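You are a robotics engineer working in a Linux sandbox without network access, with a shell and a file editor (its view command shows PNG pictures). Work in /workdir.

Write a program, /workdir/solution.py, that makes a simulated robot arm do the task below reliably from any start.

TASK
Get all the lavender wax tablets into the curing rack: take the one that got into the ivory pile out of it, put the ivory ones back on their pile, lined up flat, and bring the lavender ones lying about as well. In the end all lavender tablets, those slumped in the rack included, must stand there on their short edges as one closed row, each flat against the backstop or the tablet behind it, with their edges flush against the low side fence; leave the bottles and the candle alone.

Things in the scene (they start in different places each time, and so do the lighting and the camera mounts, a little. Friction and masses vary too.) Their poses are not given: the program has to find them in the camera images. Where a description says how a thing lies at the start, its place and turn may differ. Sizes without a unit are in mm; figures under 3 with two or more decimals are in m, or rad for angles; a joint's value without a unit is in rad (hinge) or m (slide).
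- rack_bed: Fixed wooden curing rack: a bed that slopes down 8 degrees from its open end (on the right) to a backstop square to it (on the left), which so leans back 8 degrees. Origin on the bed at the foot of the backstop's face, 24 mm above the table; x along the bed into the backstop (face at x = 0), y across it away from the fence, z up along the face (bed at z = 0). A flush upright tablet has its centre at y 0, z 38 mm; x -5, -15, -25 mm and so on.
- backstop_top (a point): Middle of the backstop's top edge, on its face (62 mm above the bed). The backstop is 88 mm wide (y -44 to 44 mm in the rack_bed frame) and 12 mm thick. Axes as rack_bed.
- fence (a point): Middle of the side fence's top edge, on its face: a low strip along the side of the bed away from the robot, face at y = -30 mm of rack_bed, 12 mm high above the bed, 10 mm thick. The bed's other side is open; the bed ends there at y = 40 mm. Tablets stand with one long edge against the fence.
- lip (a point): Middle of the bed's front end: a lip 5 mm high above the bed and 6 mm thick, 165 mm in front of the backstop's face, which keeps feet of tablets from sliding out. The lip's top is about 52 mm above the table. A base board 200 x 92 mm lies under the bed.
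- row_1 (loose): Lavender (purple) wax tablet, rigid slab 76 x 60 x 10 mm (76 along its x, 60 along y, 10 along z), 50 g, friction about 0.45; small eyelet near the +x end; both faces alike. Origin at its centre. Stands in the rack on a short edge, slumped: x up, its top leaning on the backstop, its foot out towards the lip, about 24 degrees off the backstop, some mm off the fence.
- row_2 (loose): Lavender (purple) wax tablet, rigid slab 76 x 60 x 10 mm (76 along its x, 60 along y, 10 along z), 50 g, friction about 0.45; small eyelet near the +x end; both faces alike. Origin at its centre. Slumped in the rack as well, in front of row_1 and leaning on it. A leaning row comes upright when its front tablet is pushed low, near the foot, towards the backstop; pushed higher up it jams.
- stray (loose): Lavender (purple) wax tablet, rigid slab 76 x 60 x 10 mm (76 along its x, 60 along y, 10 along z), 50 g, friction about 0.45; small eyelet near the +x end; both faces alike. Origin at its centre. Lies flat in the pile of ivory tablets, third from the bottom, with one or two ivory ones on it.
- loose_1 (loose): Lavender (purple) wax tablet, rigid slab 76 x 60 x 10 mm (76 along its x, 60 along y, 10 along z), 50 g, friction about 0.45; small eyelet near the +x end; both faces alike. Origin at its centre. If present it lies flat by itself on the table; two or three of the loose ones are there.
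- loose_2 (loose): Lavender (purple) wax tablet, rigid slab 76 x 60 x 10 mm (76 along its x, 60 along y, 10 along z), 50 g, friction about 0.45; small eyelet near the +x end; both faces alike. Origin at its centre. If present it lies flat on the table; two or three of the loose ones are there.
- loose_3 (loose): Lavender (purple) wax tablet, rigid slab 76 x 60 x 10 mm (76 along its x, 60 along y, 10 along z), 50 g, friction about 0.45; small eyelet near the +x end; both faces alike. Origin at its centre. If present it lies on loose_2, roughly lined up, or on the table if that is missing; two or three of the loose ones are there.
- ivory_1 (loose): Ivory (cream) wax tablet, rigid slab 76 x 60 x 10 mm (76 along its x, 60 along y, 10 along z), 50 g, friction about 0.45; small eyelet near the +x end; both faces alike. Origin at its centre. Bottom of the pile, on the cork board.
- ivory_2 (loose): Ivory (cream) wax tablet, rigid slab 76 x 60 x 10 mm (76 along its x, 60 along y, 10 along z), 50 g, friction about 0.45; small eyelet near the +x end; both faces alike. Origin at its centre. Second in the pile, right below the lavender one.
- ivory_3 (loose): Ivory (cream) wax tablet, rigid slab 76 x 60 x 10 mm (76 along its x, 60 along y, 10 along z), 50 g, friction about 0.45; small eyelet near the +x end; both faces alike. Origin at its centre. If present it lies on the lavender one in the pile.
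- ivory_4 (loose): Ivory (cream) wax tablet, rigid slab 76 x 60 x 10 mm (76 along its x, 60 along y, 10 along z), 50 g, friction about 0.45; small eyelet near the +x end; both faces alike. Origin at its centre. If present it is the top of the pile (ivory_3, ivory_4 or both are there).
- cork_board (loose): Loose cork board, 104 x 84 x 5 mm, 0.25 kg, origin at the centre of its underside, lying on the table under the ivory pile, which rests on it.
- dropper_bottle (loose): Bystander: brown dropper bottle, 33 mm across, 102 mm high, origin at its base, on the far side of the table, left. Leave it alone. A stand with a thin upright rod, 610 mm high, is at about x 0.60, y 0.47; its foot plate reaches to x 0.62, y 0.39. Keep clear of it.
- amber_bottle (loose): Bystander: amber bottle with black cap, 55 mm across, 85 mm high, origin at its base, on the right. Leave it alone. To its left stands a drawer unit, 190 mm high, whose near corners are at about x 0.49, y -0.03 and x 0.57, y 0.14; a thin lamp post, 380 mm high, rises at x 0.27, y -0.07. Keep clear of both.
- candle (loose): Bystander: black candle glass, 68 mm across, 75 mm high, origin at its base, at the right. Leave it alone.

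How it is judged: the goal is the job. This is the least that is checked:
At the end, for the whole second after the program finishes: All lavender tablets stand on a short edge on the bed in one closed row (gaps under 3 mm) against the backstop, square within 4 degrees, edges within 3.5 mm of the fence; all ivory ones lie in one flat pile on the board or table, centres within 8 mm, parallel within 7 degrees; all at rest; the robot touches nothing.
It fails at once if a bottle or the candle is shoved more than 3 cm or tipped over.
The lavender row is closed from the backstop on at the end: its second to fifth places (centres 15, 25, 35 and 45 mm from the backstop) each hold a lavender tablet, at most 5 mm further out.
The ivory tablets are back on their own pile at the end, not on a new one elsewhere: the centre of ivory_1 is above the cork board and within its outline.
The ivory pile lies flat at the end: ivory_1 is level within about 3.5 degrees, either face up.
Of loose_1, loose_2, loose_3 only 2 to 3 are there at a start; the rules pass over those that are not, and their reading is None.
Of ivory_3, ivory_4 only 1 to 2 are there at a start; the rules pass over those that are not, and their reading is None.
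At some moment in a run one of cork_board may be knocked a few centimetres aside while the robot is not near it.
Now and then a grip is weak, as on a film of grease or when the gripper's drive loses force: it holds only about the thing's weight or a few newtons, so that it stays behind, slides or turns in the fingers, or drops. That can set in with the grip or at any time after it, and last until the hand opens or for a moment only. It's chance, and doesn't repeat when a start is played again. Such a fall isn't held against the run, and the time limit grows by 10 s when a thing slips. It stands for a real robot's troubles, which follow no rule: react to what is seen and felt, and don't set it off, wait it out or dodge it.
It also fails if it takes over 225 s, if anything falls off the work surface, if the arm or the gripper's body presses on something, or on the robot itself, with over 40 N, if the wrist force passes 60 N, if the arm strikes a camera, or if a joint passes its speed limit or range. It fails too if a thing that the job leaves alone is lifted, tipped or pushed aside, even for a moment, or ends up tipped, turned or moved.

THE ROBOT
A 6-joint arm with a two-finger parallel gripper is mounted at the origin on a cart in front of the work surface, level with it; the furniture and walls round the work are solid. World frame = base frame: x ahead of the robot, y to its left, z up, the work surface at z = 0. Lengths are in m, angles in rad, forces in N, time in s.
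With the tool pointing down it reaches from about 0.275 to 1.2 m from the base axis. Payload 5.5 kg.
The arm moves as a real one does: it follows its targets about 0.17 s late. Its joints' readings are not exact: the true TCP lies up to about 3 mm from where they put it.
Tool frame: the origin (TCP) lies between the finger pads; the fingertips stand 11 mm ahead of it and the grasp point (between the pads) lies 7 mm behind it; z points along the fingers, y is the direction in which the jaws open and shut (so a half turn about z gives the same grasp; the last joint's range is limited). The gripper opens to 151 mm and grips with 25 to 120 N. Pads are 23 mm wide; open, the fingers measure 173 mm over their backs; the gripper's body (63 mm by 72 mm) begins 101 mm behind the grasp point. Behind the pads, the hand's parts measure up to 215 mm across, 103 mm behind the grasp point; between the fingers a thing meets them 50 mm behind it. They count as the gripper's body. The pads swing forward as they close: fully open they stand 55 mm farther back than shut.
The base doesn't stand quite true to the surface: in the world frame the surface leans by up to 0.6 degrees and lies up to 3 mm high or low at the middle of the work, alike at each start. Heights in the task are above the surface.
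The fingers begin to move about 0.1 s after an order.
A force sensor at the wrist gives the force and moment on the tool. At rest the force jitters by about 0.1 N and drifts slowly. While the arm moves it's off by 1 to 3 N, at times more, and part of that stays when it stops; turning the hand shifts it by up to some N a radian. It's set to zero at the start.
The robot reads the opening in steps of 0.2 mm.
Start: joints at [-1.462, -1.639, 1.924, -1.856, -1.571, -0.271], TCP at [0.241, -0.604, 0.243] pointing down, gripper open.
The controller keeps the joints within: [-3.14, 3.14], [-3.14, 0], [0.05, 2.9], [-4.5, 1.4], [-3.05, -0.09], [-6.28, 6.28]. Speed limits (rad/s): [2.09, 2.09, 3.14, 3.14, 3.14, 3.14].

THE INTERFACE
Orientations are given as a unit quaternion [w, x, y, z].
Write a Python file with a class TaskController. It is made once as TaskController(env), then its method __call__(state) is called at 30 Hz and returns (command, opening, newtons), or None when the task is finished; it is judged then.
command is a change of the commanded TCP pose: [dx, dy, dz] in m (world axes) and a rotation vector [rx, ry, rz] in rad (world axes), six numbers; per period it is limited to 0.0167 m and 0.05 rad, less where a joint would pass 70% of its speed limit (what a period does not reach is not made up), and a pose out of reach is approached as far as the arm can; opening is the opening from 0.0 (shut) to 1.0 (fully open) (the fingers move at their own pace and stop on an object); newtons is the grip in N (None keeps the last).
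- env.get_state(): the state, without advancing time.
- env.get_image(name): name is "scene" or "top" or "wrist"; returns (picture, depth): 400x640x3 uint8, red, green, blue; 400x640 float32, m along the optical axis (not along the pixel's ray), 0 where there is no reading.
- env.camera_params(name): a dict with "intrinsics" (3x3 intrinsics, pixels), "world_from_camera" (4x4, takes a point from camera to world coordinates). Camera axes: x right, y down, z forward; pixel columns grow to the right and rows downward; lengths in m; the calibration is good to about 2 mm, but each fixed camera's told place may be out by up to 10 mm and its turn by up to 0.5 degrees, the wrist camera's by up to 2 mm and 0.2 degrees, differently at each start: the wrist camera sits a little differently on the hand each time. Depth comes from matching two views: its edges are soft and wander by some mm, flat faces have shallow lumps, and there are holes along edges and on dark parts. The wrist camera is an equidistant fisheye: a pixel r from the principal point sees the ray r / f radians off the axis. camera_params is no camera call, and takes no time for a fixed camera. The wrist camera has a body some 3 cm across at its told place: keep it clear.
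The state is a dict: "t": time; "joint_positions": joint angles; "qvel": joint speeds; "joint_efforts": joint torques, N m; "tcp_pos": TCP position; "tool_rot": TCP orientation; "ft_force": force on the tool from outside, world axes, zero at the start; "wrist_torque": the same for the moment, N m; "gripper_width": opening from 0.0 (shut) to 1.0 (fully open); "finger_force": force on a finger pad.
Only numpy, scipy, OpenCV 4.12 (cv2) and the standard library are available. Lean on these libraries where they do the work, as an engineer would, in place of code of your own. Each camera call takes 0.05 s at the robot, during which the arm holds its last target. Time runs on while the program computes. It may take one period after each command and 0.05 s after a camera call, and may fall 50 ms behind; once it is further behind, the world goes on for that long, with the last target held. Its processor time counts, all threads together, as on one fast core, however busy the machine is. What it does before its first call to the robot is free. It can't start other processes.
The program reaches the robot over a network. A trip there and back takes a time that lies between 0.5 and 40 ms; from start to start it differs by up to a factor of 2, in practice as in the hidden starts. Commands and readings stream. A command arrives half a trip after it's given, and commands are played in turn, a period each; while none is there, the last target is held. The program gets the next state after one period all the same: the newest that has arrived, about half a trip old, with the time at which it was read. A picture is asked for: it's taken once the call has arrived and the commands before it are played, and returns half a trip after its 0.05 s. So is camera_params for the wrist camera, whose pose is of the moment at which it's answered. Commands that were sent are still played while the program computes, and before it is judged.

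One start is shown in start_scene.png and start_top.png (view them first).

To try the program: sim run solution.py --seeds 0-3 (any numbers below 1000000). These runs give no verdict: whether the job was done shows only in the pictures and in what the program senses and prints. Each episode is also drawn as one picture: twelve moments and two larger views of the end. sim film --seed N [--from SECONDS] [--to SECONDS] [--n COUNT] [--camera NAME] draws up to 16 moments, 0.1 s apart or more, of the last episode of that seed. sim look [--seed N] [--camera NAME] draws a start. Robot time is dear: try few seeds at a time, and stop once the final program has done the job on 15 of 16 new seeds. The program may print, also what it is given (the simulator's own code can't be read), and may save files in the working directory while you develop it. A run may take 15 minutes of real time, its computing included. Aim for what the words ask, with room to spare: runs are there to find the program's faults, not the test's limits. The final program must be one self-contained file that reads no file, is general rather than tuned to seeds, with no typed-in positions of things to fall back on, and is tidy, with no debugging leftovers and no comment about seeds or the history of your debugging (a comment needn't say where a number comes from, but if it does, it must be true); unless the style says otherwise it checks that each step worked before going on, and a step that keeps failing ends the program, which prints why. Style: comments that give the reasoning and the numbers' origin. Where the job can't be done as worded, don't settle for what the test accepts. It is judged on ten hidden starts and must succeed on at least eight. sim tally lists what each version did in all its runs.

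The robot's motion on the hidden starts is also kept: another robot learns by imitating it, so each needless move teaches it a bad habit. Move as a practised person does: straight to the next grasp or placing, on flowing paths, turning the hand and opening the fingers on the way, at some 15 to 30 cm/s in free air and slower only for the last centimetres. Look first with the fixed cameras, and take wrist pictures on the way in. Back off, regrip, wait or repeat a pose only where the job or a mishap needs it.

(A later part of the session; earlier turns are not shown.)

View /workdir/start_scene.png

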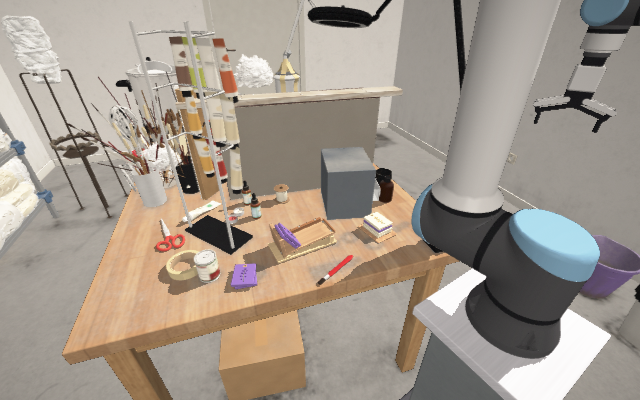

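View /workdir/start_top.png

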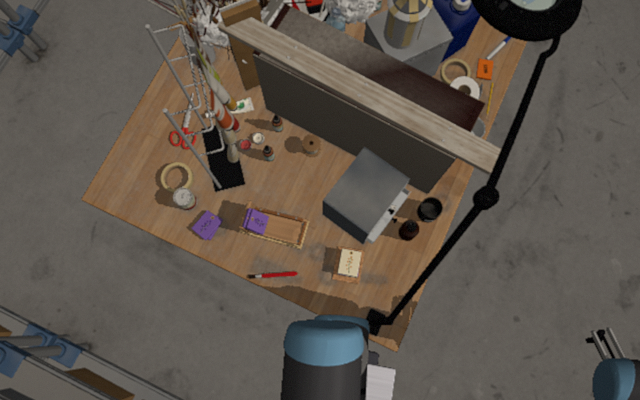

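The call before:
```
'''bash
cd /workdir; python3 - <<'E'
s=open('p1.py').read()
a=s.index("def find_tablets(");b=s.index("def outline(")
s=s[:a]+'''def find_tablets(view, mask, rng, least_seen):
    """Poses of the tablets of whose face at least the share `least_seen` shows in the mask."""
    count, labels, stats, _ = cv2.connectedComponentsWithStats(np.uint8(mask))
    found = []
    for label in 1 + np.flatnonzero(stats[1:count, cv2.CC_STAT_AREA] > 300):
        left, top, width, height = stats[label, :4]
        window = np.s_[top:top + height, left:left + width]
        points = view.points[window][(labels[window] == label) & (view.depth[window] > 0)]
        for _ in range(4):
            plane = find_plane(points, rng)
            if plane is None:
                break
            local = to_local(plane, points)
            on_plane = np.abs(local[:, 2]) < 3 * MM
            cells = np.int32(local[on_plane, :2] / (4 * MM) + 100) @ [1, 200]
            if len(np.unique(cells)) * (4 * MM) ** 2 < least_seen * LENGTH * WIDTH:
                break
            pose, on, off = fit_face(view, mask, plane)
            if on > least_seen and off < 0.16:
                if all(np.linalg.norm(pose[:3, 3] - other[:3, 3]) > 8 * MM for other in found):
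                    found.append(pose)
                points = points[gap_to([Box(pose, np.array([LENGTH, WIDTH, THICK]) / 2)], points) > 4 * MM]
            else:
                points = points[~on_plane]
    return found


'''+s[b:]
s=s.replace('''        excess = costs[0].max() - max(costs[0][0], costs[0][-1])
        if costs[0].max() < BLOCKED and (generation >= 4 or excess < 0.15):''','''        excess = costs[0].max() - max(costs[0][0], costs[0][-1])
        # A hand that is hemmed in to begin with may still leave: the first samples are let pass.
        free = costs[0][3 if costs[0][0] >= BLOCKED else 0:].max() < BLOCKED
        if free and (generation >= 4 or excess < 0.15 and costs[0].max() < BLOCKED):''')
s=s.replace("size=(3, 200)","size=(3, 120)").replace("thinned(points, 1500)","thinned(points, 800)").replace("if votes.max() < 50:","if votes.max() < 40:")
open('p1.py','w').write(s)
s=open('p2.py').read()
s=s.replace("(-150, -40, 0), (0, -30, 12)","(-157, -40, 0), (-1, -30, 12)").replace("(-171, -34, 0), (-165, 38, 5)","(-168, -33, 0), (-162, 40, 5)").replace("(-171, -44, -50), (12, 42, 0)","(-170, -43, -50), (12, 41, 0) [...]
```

```text
seed 1: ran (89.5 s, 1.05 s of it while the program computed)
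  peaks (forces smoothed over 0.04 s; joint_speed as a share of its limit): {'wrist_N': 8.26, 'joint_speed': 0.36}
  printed:
    /workdir/runs/106837
    Setback at 12 s: the hand met something.
    Setback at 22 s: the hand met something.
    Setback at 31 s: the hand met something.
    Setback at 41 s: the hand met something.
    Setback at 50 s: the hand met something.
    Setback at 60 s: the hand met something.
    Setback at 69 s: the hand met something.
    Setback at 79 s: the hand met something.
    Setback at 88 s: the hand met something.
    Stopped: the steps keep failing.
seed 1 drawn, picture: /workdir/pics/film_36_1.png
1 run
0.0 plan_path [8ms] ([525.6, 250.4, 300.0], [0.0, 0.0, -180.0], 'zmax', 918.2, 'len', 1648.1, 'cost', 0.0)
6.9 see_rack [71ms] (True, [452.6, 355.2, 19.9], np.float64(93.73))
6.9 see_row [8ms] (True, 26.5, -53.5, 2)
6.9 survey [160ms] (([435.4, 111.6, 46.9], 17.1, 0.2, 'I', 5), [([481.2, 447.1, 0.5], 159.8, 0.2, 'L', 1), ([654.0, 239.4, 1.4], 136.2, 0.2, 'L', 1)])
6.9 choose_grasp [442ms] (([-8.2, -0.0, 4.0], 35.0, 1, 0.06), [-24.4, -25.3, -43.8])
6.9 plan_path [11ms] ([636.4, 256.5, 50.2], [-24.4, -25.3, -43.8], 'zmax', 300.0, 'len', 273.3, 'cost', 0.0)
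9.9 stack_near [35ms] (([654.0, 239.4, 1.4], 136.2, 0.2, 'L', 1), ([649.7, 241.1, 0.1], 136.8, 0.2, 'L', 1))
9.9 choose_grasp [291ms] (([-8.2, 0.0, 4.0], 35.0, 1, 0.06), [-24.1, -25.6, -43.1])
9.9 plan_path [12ms] ([652.9, 238.1, 8.1], [-24.1, -25.6, -43.1], 'zmax', 50.2, 'len', 49.0, 'cost', 0.0)
11.1 plan_path [8ms] ([452.7, 294.9, 101.5], [20.7, 1.3, -86.3], 'zmax', 101.5, 'len', 248.8, 'cost', 0.2)
11.8 Setback at 12 s: the hand met something.
11.8 plan_path [7ms] ([602.2, 251.3, 39.4], [-30.5, -17.6, -60.0], 'zmax', 39.4, 'len', 71.2, 'cost', 0.4)
13.0 see_load [35ms] (([-8.2, 0.0, 4.0], 35.0, 1, 0.06), ([-8.3, 0.0, 4.6], 34.9, 1, 0.06))
13.0 plan_path [12ms] ([602.1, 251.5, 9.6], [-30.5, -17.5, -60.0], 'zmax', 39.4, 'len', 29.8, 'cost', 0.3)
14.1 stack_near [47ms] (([600.0, 255.0, 1.1], 120.0, 0.2, 'L', 1), ([599.9, 254.9, -0.2], 120.6, 0.2, 'L', 1))
14.1 plan_path [83ms] ([525.6, 250.4, 300.0], [0.0, 0.0, -180.0], 'zmax', 300.0, 'len', 346.8, 'cost', 1.1)
17.2 see_rack [27ms] (True, [452.3, 355.2, 19.7], np.float64(93.86))
17.2 see_row [4ms] (True, 26.8, -53.7, 2)
17.2 survey [151ms] (([434.6, 112.0, 46.8], 15.8, 0.2, 'I', 5), [([481.5, 447.0, 0.4], 160.3, 0.2, 'L', 1), ([603.6, 252.9, 1.3], 119.3, 0.2, 'L', 1)])
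17.2 choose_grasp [424ms] (([-8.2, 0.0, 4.0], 35.0, 1, 0.06), [-30.7, -17.2, -60.7])
17.2 plan_path [15ms] ([591.7, 274.3, 50.1], [-30.7, -17.2, -60.7], 'zmax', 300.0, 'len', 259.6, 'cost', 0.0)
19.9 stack_near [43ms] (([603.6, 252.9, 1.3], 119.3, 0.2, 'L', 1), ([600.3, 255.6, -0.3], 119.8, 0.2, 'L', 1))
19.9 choose_grasp [239ms] (([-8.2, 0.0, 4.0], 35.0, 1, 0.06), [-30.6, -17.5, -60.2])
19.9 plan_path [8ms] ([602.5, 251.8, 7.7], [-30.6, -17.5, -60.2], 'zmax', 50.1, 'len', 49.4, 'cost', 0.0)
21.1 plan_path [17ms] ([452.7, 294.6, 101.3], [20.7, 1.4, -86.1], 'zmax', 104.7, 'len', 205.9, 'cost', 0.2)
21.8 Setback at 22 s: the hand met something.
21.8 plan_path [8ms] ([602.2, 251.3, 39.2], [-30.5, -17.6, -60.0], 'zmax', 39.2, 'len', 29.9, 'cost', 0.4)
22.5 see_load [31ms] (([-8.2, 0.0, 4.0], 35.0, 1, 0.06), ([-8.2, 0.0, 4.7], 35.0, 1, 0.06))
22.5 plan_path [8ms] ([602.0, 251.6, 9.6], [-30.6, -17.6, -60.0], 'zmax', 39.2, 'len', 29.6, 'cost', 0.3)
23.6 stack_near [32ms] (([600.0, 255.0, 1.1], 120.0, 0.2, 'L', 1), ([599.7, 255.2, -0.2], 120.7, 0.2, 'L', 1))
23.6 plan_path [31ms] ([525.6, 250.4, 300.0], [0.0, 0.0, -180.0], 'zmax', 300.0, 'len', 352.1, 'cost', 1.1)
26.7 see_rack [32ms] (True, [452.4, 355.2, 19.9], np.float64(93.8))
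26.7 see_row [8ms] (True, 27.2, -54.0, 2)
26.7 survey [161ms] (([435.5, 112.4, 46.8], 18.1, 0.2, 'I', 5), [([481.3, 447.1, 0.5], 159.7, 0.2, 'L', 1), ([603.7, 253.0, 1.1], 119.0, 0.2, 'L', 1)])
26.7 choose_grasp [415ms] (([-8.2, 0.0, 4.0], 35.0, 1, 0.06), [-30.8, -17.1, -60.9])
26.7 plan_path [11ms] ([591.8, 274.4, 50.0], [-30.8, -17.1, -60.9], 'zmax', 300.0, 'len', 259.8, 'cost', 0.0)
29.5 stack_near [39ms] (([603.7, 253.0, 1.1], 119.0, 0.2, 'L', 1), ([599.8, 255.7, -0.2], 120.3, 0.2, 'L', 1))
29.5 choose_grasp [261ms] (([-8.2, 0.0, 4.0], 35.0, 1, 0.06), [-30.4, -17.7, -59.7])
29.5 plan_path [12ms] ([602.0, 251.9, 7.8], [-30.4, -17.7, -59.7], 'zmax', 50.0, 'len', 49.1, 'cost', 0.0)
30.7 plan_path [12ms] ([452.7, 294.3, 101.5], [20.7, 1.3, -86.2], 'zmax', 104.9, 'len', 205.5, 'cost', 0.2)
31.4 Setback at 31 s: the hand met something.
31.4 plan_path [7ms] ([602.2, 251.3, 39.2], [-30.5, -17.6, -60.0], 'zmax', 39.2, 'len', 29.9, 'cost', 0.4)
32.0 see_load [35ms] (([-8.2, 0.0, 4.0], 35.0, 1, 0.06), ([-8.1, 0.0, 4.8], 35.0, 1, 0.06))
32.0 plan_path [12ms] ([602.0, 251.6, 9.6], [-30.5, -17.6, -60.0], 'zmax', 39.2, 'len', 29.5, 'cost', 0.3)
33.2 stack_near [39ms] (([600.0, 255.0, 1.1], 120.0, 0.2, 'L', 1), ([599.9, 255.0, -0.3], 120.3, 0.2, 'L', 1))
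33.2 plan_path [95ms] ([525.6, 250.4, 300.0], [0.0, 0.0, -180.0], 'zmax', 300.0, 'len', 333.1, 'cost', 1.1)
36.2 see_rack [31ms] (True, [452.3, 355.2, 19.9], np.float64(93.87))
36.2 see_row [7ms] (True, 27.2, -54.0, 2)
36.2 survey [171ms] (([429.4, 104.4, 46.9], 16.4, 0.2, 'I', 5), [([481.5, 446.9, 0.5], 159.9, 0.2, 'L', 1), ([603.9, 253.1, 1.1], 119.7, 0.2, 'L', 1)])
36.2 choose_grasp [462ms] (([-8.2, 0.0, 4.0], 35.0, 1, 0.06), [-30.6, -17.4, -60.3])
36.2 plan_path [11ms] ([591.8, 274.4, 50.0], [-30.6, -17.4, -60.3], 'zmax', 300.0, 'len', 259.8, 'cost', 0.0)
39.0 stack_near [51ms] (([603.9, 253.1, 1.1], 119.7, 0.2, 'L', 1), ([600.0, 255.6, -0.2], 119.5, 0.2, 'L', 1))
39.0 choose_grasp [296ms] (([-8.2, 0.0, 4.0], 35.0, 1, 0.06), [-30.7, -17.3, -60.5])
39.0 plan_path [12ms] ([602.2, 251.8, 7.8], [-30.7, -17.3, -60.5], 'zmax', 50.0, 'len', 49.2, 'cost', 0.0)
40.1 plan_path [16ms] ([452.7, 294.3, 101.5], [20.7, 1.3, -86.1], 'zmax', 104.9, 'len', 205.6, 'cost', 0.2)
40.8 Setback at 41 s: the hand met something.
40.8 plan_path [8ms] ([602.2, 251.3, 39.1], [-30.5, -17.6, -60.0], 'zmax', 39.1, 'len', 29.8, 'cost', 0.4)
41.5 see_load [34ms] (([-8.2, 0.0, 4.0], 35.0, 1, 0.06), ([-8.1, 0.0, 4.7], 35.0, 1, 0.06))
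41.5 plan_path [11ms] ([601.9, 251.7, 9.6], [-30.5, -17.6, -60.0], 'zmax', 39.1, 'len', 29.6, 'cost', 0.3)
42.6 stack_near [43ms] (([600.0, 255.0, 1.0], 120.0, 0.2, 'L', 1), ([599.7, 255.4, -0.3], 120.9, 0.2, 'L', 1))
42.6 plan_path [67ms] ([525.6, 250.4, 300.0], [0.0, 0.0, -180.0], 'zmax', 300.0, 'len', 339.8, 'cost', 1.1)
45.7 see_rack [28ms] (True, [452.4, 355.2, 19.8], np.float64(93.85))
45.7 see_row [8ms] (True, 26.4, -53.0, 2)
45.7 survey [159ms] (([428.7, 104.0, 46.8], 15.6, 0.2, 'I', 5), [([481.0, 447.7, 0.5], 161.5, 0.2, 'L', 1), ([603.7, 253.8, 1.1], 119.0, 0.2, 'L', 1)])
45.7 choose_grasp [435ms] (([-8.2, 0.0, 4.0], 35.0, 1, 0.06), [-30.8, -17.1, -61.0])
45.7 plan_path [15ms] ([591.9, 275.2, 50.0], [-30.8, -17.1, -61.0], 'zmax', 300.0, 'len', 259.8, 'cost', 0.0)
48.4 stack_near [43ms] (([603.7, 253.8, 1.1], 119.0, 0.2, 'L', 1), ([599.7, 255.8, -0.2], 120.3, 0.2, 'L', 1))
48.4 choose_grasp [284ms] (([-8.2, -0.0, 4.0], 35.0, 1, 0.06), [-30.4, -17.7, -59.7])
48.4 plan_path [8ms] ([601.9, 252.0, 7.8], [-30.4, -17.7, -59.7], 'zmax', 50.0, 'len', 49.4, 'cost', 0.0)
49.6 plan_path [12ms] ([452.7, 295.3, 101.3], [20.7, 1.3, -86.1], 'zmax', 104.7, 'len', 205.5, 'cost', 0.2)
50.3 Setback at 50 s: the hand met something.
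50.3 plan_path [7ms] ([602.2, 251.3, 39.1], [-30.5, -17.6, -60.0], 'zmax', 39.1, 'len', 29.8, 'cost', 0.4)
51.0 see_load [31ms] (([-8.2, -0.0, 4.0], 35.0, 1, 0.06), ([-8.1, 0.0, 4.8], 34.9, 1, 0.06))
51.0 plan_path [7ms] ([601.9, 251.7, 9.6], [-30.4, -17.5, -60.0], 'zmax', 39.1, 'len', 29.5, 'cost', 0.3)
52.1 stack_near [43ms] (([600.0, 255.0, 1.1], 120.0, 0.2, 'L', 1), ([599.7, 255.1, -0.2], 120.3, 0.2, 'L', 1))
52.1 plan_path [68ms] ([525.6, 250.4, 300.0], [0.0, 0.0, -180.0], 'zmax', 300.0, 'len', 330.7, 'cost', 1.1)
55.1 see_rack [32ms] (True, [452.3, 355.2, 19.7], np.float64(93.89))
55.1 see_row [7ms] (True, 27.8, -54.8, 2)
55.1 survey [151ms] (([428.5, 104.2, 46.7], 16.5, 0.2, 'I', 5), [([481.4, 447.1, 0.4], 160.5, 0.2, 'L', 1), ([603.5, 253.1, 1.1], 119.6, 0.2, 'L', 1)])
55.1 choose_grasp [411ms] (([-8.2, 0.0, 4.0], 35.0, 1, 0.06), [-30.7, -17.4, -60.4])
55.1 plan_path [8ms] ([591.4, 274.4, 49.9], [-30.7, -17.4, -60.4], 'zmax', 300.0, 'len', 259.7, 'cost', 0.0)
57.9 stack_near [39ms] (([603.5, 253.1, 1.1], 119.6, 0.2, 'L', 1), ([599.9, 256.1, -0.2], 120.9, 0.2, 'L', 1))
57.9 choose_grasp [257ms] (([-8.2, 0.0, 4.0], 35.0, 1, 0.06), [-30.3, -18.0, -59.1])
57.9 plan_path [8ms] ([602.2, 252.3, 7.8], [-30.3, -18.0, -59.1], 'zmax', 49.9, 'len', 49.0, 'cost', 0.0)
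59.1 plan_path [12ms] ([452.7, 293.5, 101.4], [20.7, 1.4, -86.1], 'zmax', 104.8, 'len', 205.2, 'cost', 0.2)
59.8 Setback at 60 s: the hand met something.
59.8 plan_path [11ms] ([602.2, 251.3, 39.1], [-30.5, -17.6, -60.0], 'zmax', 39.1, 'len', 29.8, 'cost', 0.4)
60.5 see_load [31ms] (([-8.2, 0.0, 4.0], 35.0, 1, 0.06), ([-8.1, 0.0, 4.9], 35.0, 1, 0.06))
60.5 plan_path [7ms] ([601.9, 251.7, 9.6], [-30.6, -17.6, -60.0], 'zmax', 39.1, 'len', 29.5, 'cost', 0.3)
61.6 stack_near [52ms] (([600.0, 255.0, 1.0], 120.0, 0.2, 'L', 1), ([599.8, 255.2, -0.2], 119.9, 0.2, 'L', 1))
61.6 plan_path [75ms] ([525.6, 250.4, 300.0], [0.0, 0.0, -180.0], 'zmax', 300.0, 'len', 349.1, 'cost', 1.1)
64.6 see_rack [33ms] (True, [452.4, 355.2, 19.8], np.float64(93.88))
64.6 see_row [10ms] (True, 26.1, -53.1, 2)
64.6 survey [172ms] (([429.5, 104.4, 47.0], 17.0, 0.2, 'I', 5), [([481.3, 447.4, 0.5], 159.8, 0.2, 'L', 1), ([603.6, 253.1, 1.2], 118.2, 0.2, 'L', 1)])
64.6 choose_grasp [465ms] (([-8.2, 0.0, 4.0], 35.0, 1, 0.06), [-31.0, -16.6, -61.7])
64.6 plan_path [12ms] ([592.1, 274.7, 50.0], [-31.0, -16.6, -61.7], 'zmax', 300.0, 'len', 259.8, 'cost', 0.0)
67.4 stack_near [43ms] (([603.6, 253.1, 1.2], 118.2, 0.2, 'L', 1), ([600.1, 255.5, -0.2], 119.2, 0.2, 'L', 1))
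67.4 choose_grasp [271ms] (([-8.2, -0.0, 4.0], 35.0, 1, 0.06), [-30.7, -17.2, -60.7])
67.4 plan_path [8ms] ([602.2, 251.7, 7.8], [-30.7, -17.2, -60.7], 'zmax', 50.0, 'len', 49.4, 'cost', 0.0)
68.5 plan_path [8ms] ([452.7, 295.2, 101.2], [20.7, 1.4, -86.1], 'zmax', 104.7, 'len', 205.8, 'cost', 0.2)
69.2 Setback at 69 s: the hand met something.
69.2 plan_path [11ms] ([602.2, 251.3, 39.2], [-30.5, -17.6, -60.0], 'zmax', 39.2, 'len', 29.9, 'cost', 0.4)
69.9 see_load [35ms] (([-8.2, -0.0, 4.0], 35.0, 1, 0.06), ([-8.2, 0.0, 4.7], 35.0, 1, 0.06))
69.9 plan_path [7ms] ([602.0, 251.6, 9.6], [-30.5, -17.6, -60.0], 'zmax', 39.2, 'len', 29.5, 'cost', 0.3)
71.0 stack_near [48ms] (([600.0, 255.0, 1.1], 120.0, 0.2, 'L', 1), ([599.5, 255.3, -0.2], 120.5, 0.2, 'L', 1))
71.0 plan_path [35ms] ([525.6, 250.4, 300.0], [0.0, 0.0, -180.0], 'zmax', 300.0, 'len', 330.0, 'cost', 1.1)
74.1 see_rack [32ms] (True, [452.5, 355.2, 19.7], np.float64(93.75))
74.1 see_row [7ms] (True, 26.3, -53.0, 2)
74.1 survey [167ms] (([428.6, 103.7, 46.8], 15.3, 0.2, 'I', 5), [([481.0, 447.3, 0.4], 160.8, 0.2, 'L', 1), ([603.4, 253.5, 0.9], 119.2, 0.2, 'L', 1)])
74.1 choose_grasp [430ms] (([-8.2, 0.0, 4.0], 35.0, 1, 0.06), [-30.8, -17.1, -60.8])
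74.1 plan_path [14ms] ([591.5, 274.9, 49.8], [-30.8, -17.1, -60.8], 'zmax', 300.0, 'len', 259.9, 'cost', 0.0)
76.8 stack_near [36ms] (([603.4, 253.5, 0.9], 119.2, 0.2, 'L', 1), ([600.0, 255.9, -0.3], 119.6, 0.2, 'L', 1))
76.8 choose_grasp [199ms] (([-8.2, 0.0, 4.0], 35.0, 1, 0.06), [-30.6, -17.4, -60.4])
76.8 plan_path [12ms] ([602.1, 252.2, 7.7], [-30.6, -17.4, -60.4], 'zmax', 49.8, 'len', 49.2, 'cost', 0.0)
78.0 plan_path [12ms] ([452.7, 295.3, 101.2], [20.7, 1.3, -86.2], 'zmax', 104.6, 'len', 205.7, 'cost', 0.2)
78.7 Setback at 79 s: the hand met something.
78.7 plan_path [11ms] ([602.2, 251.3, 39.2], [-30.5, -17.6, -60.0], 'zmax', 39.2, 'len', 29.9, 'cost', 0.4)
79.4 see_load [35ms] (([-8.2, 0.0, 4.0], 35.0, 1, 0.06), ([-8.0, 0.0, 4.8], 34.8, 1, 0.06))
79.4 plan_path [11ms] ([601.9, 251.7, 9.5], [-30.4, -17.5, -60.0], 'zmax', 39.2, 'len', 29.6, 'cost', 0.3)
80.5 stack_near [47ms] (([600.0, 255.0, 1.0], 120.0, 0.2, 'L', 1), ([599.6, 255.2, -0.2], 120.7, 0.2, 'L', 1))
80.5 plan_path [91ms] ([525.6, 250.4, 300.0], [0.0, 0.0, -180.0], 'zmax', 300.0, 'len', 314.3, 'cost', 1.1)
83.5 see_rack [31ms] (True, [452.6, 355.2, 19.7], np.float64(93.8))
83.5 see_row [8ms] (True, 26.3, -53.6, 2)
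83.5 survey [160ms] (([428.4, 103.8, 46.9], 16.2, 0.2, 'I', 5), [([481.6, 447.2, 0.4], 160.1, 0.2, 'L', 1), ([603.6, 253.3, 1.4], 119.8, 0.2, 'L', 1)])
83.5 choose_grasp [437ms] (([-8.2, -0.0, 4.0], 35.0, 1, 0.06), [-30.6, -17.5, -60.2])
83.5 plan_path [12ms] ([591.5, 274.5, 50.2], [-30.6, -17.5, -60.2], 'zmax', 300.0, 'len', 259.5, 'cost', 0.0)
86.3 stack_near [39ms] (([603.6, 253.3, 1.4], 119.8, 0.2, 'L', 1), ([599.6, 255.4, -0.3], 120.9, 0.2, 'L', 1))
86.3 choose_grasp [249ms] (([-8.2, 0.0, 4.0], 35.0, 1, 0.06), [-30.3, -18.0, -59.1])
86.3 plan_path [8ms] ([601.9, 251.6, 7.7], [-30.3, -18.0, -59.1], 'zmax', 50.2, 'len', 49.6, 'cost', 0.0)
87.5 plan_path [11ms] ([452.8, 294.7, 101.3], [20.7, 1.3, -86.2], 'zmax', 104.7, 'len', 205.3, 'cost', 0.2)
88.2 Setback at 88 s: the hand met something.
88.2 Stopped: the steps keep failing.
```

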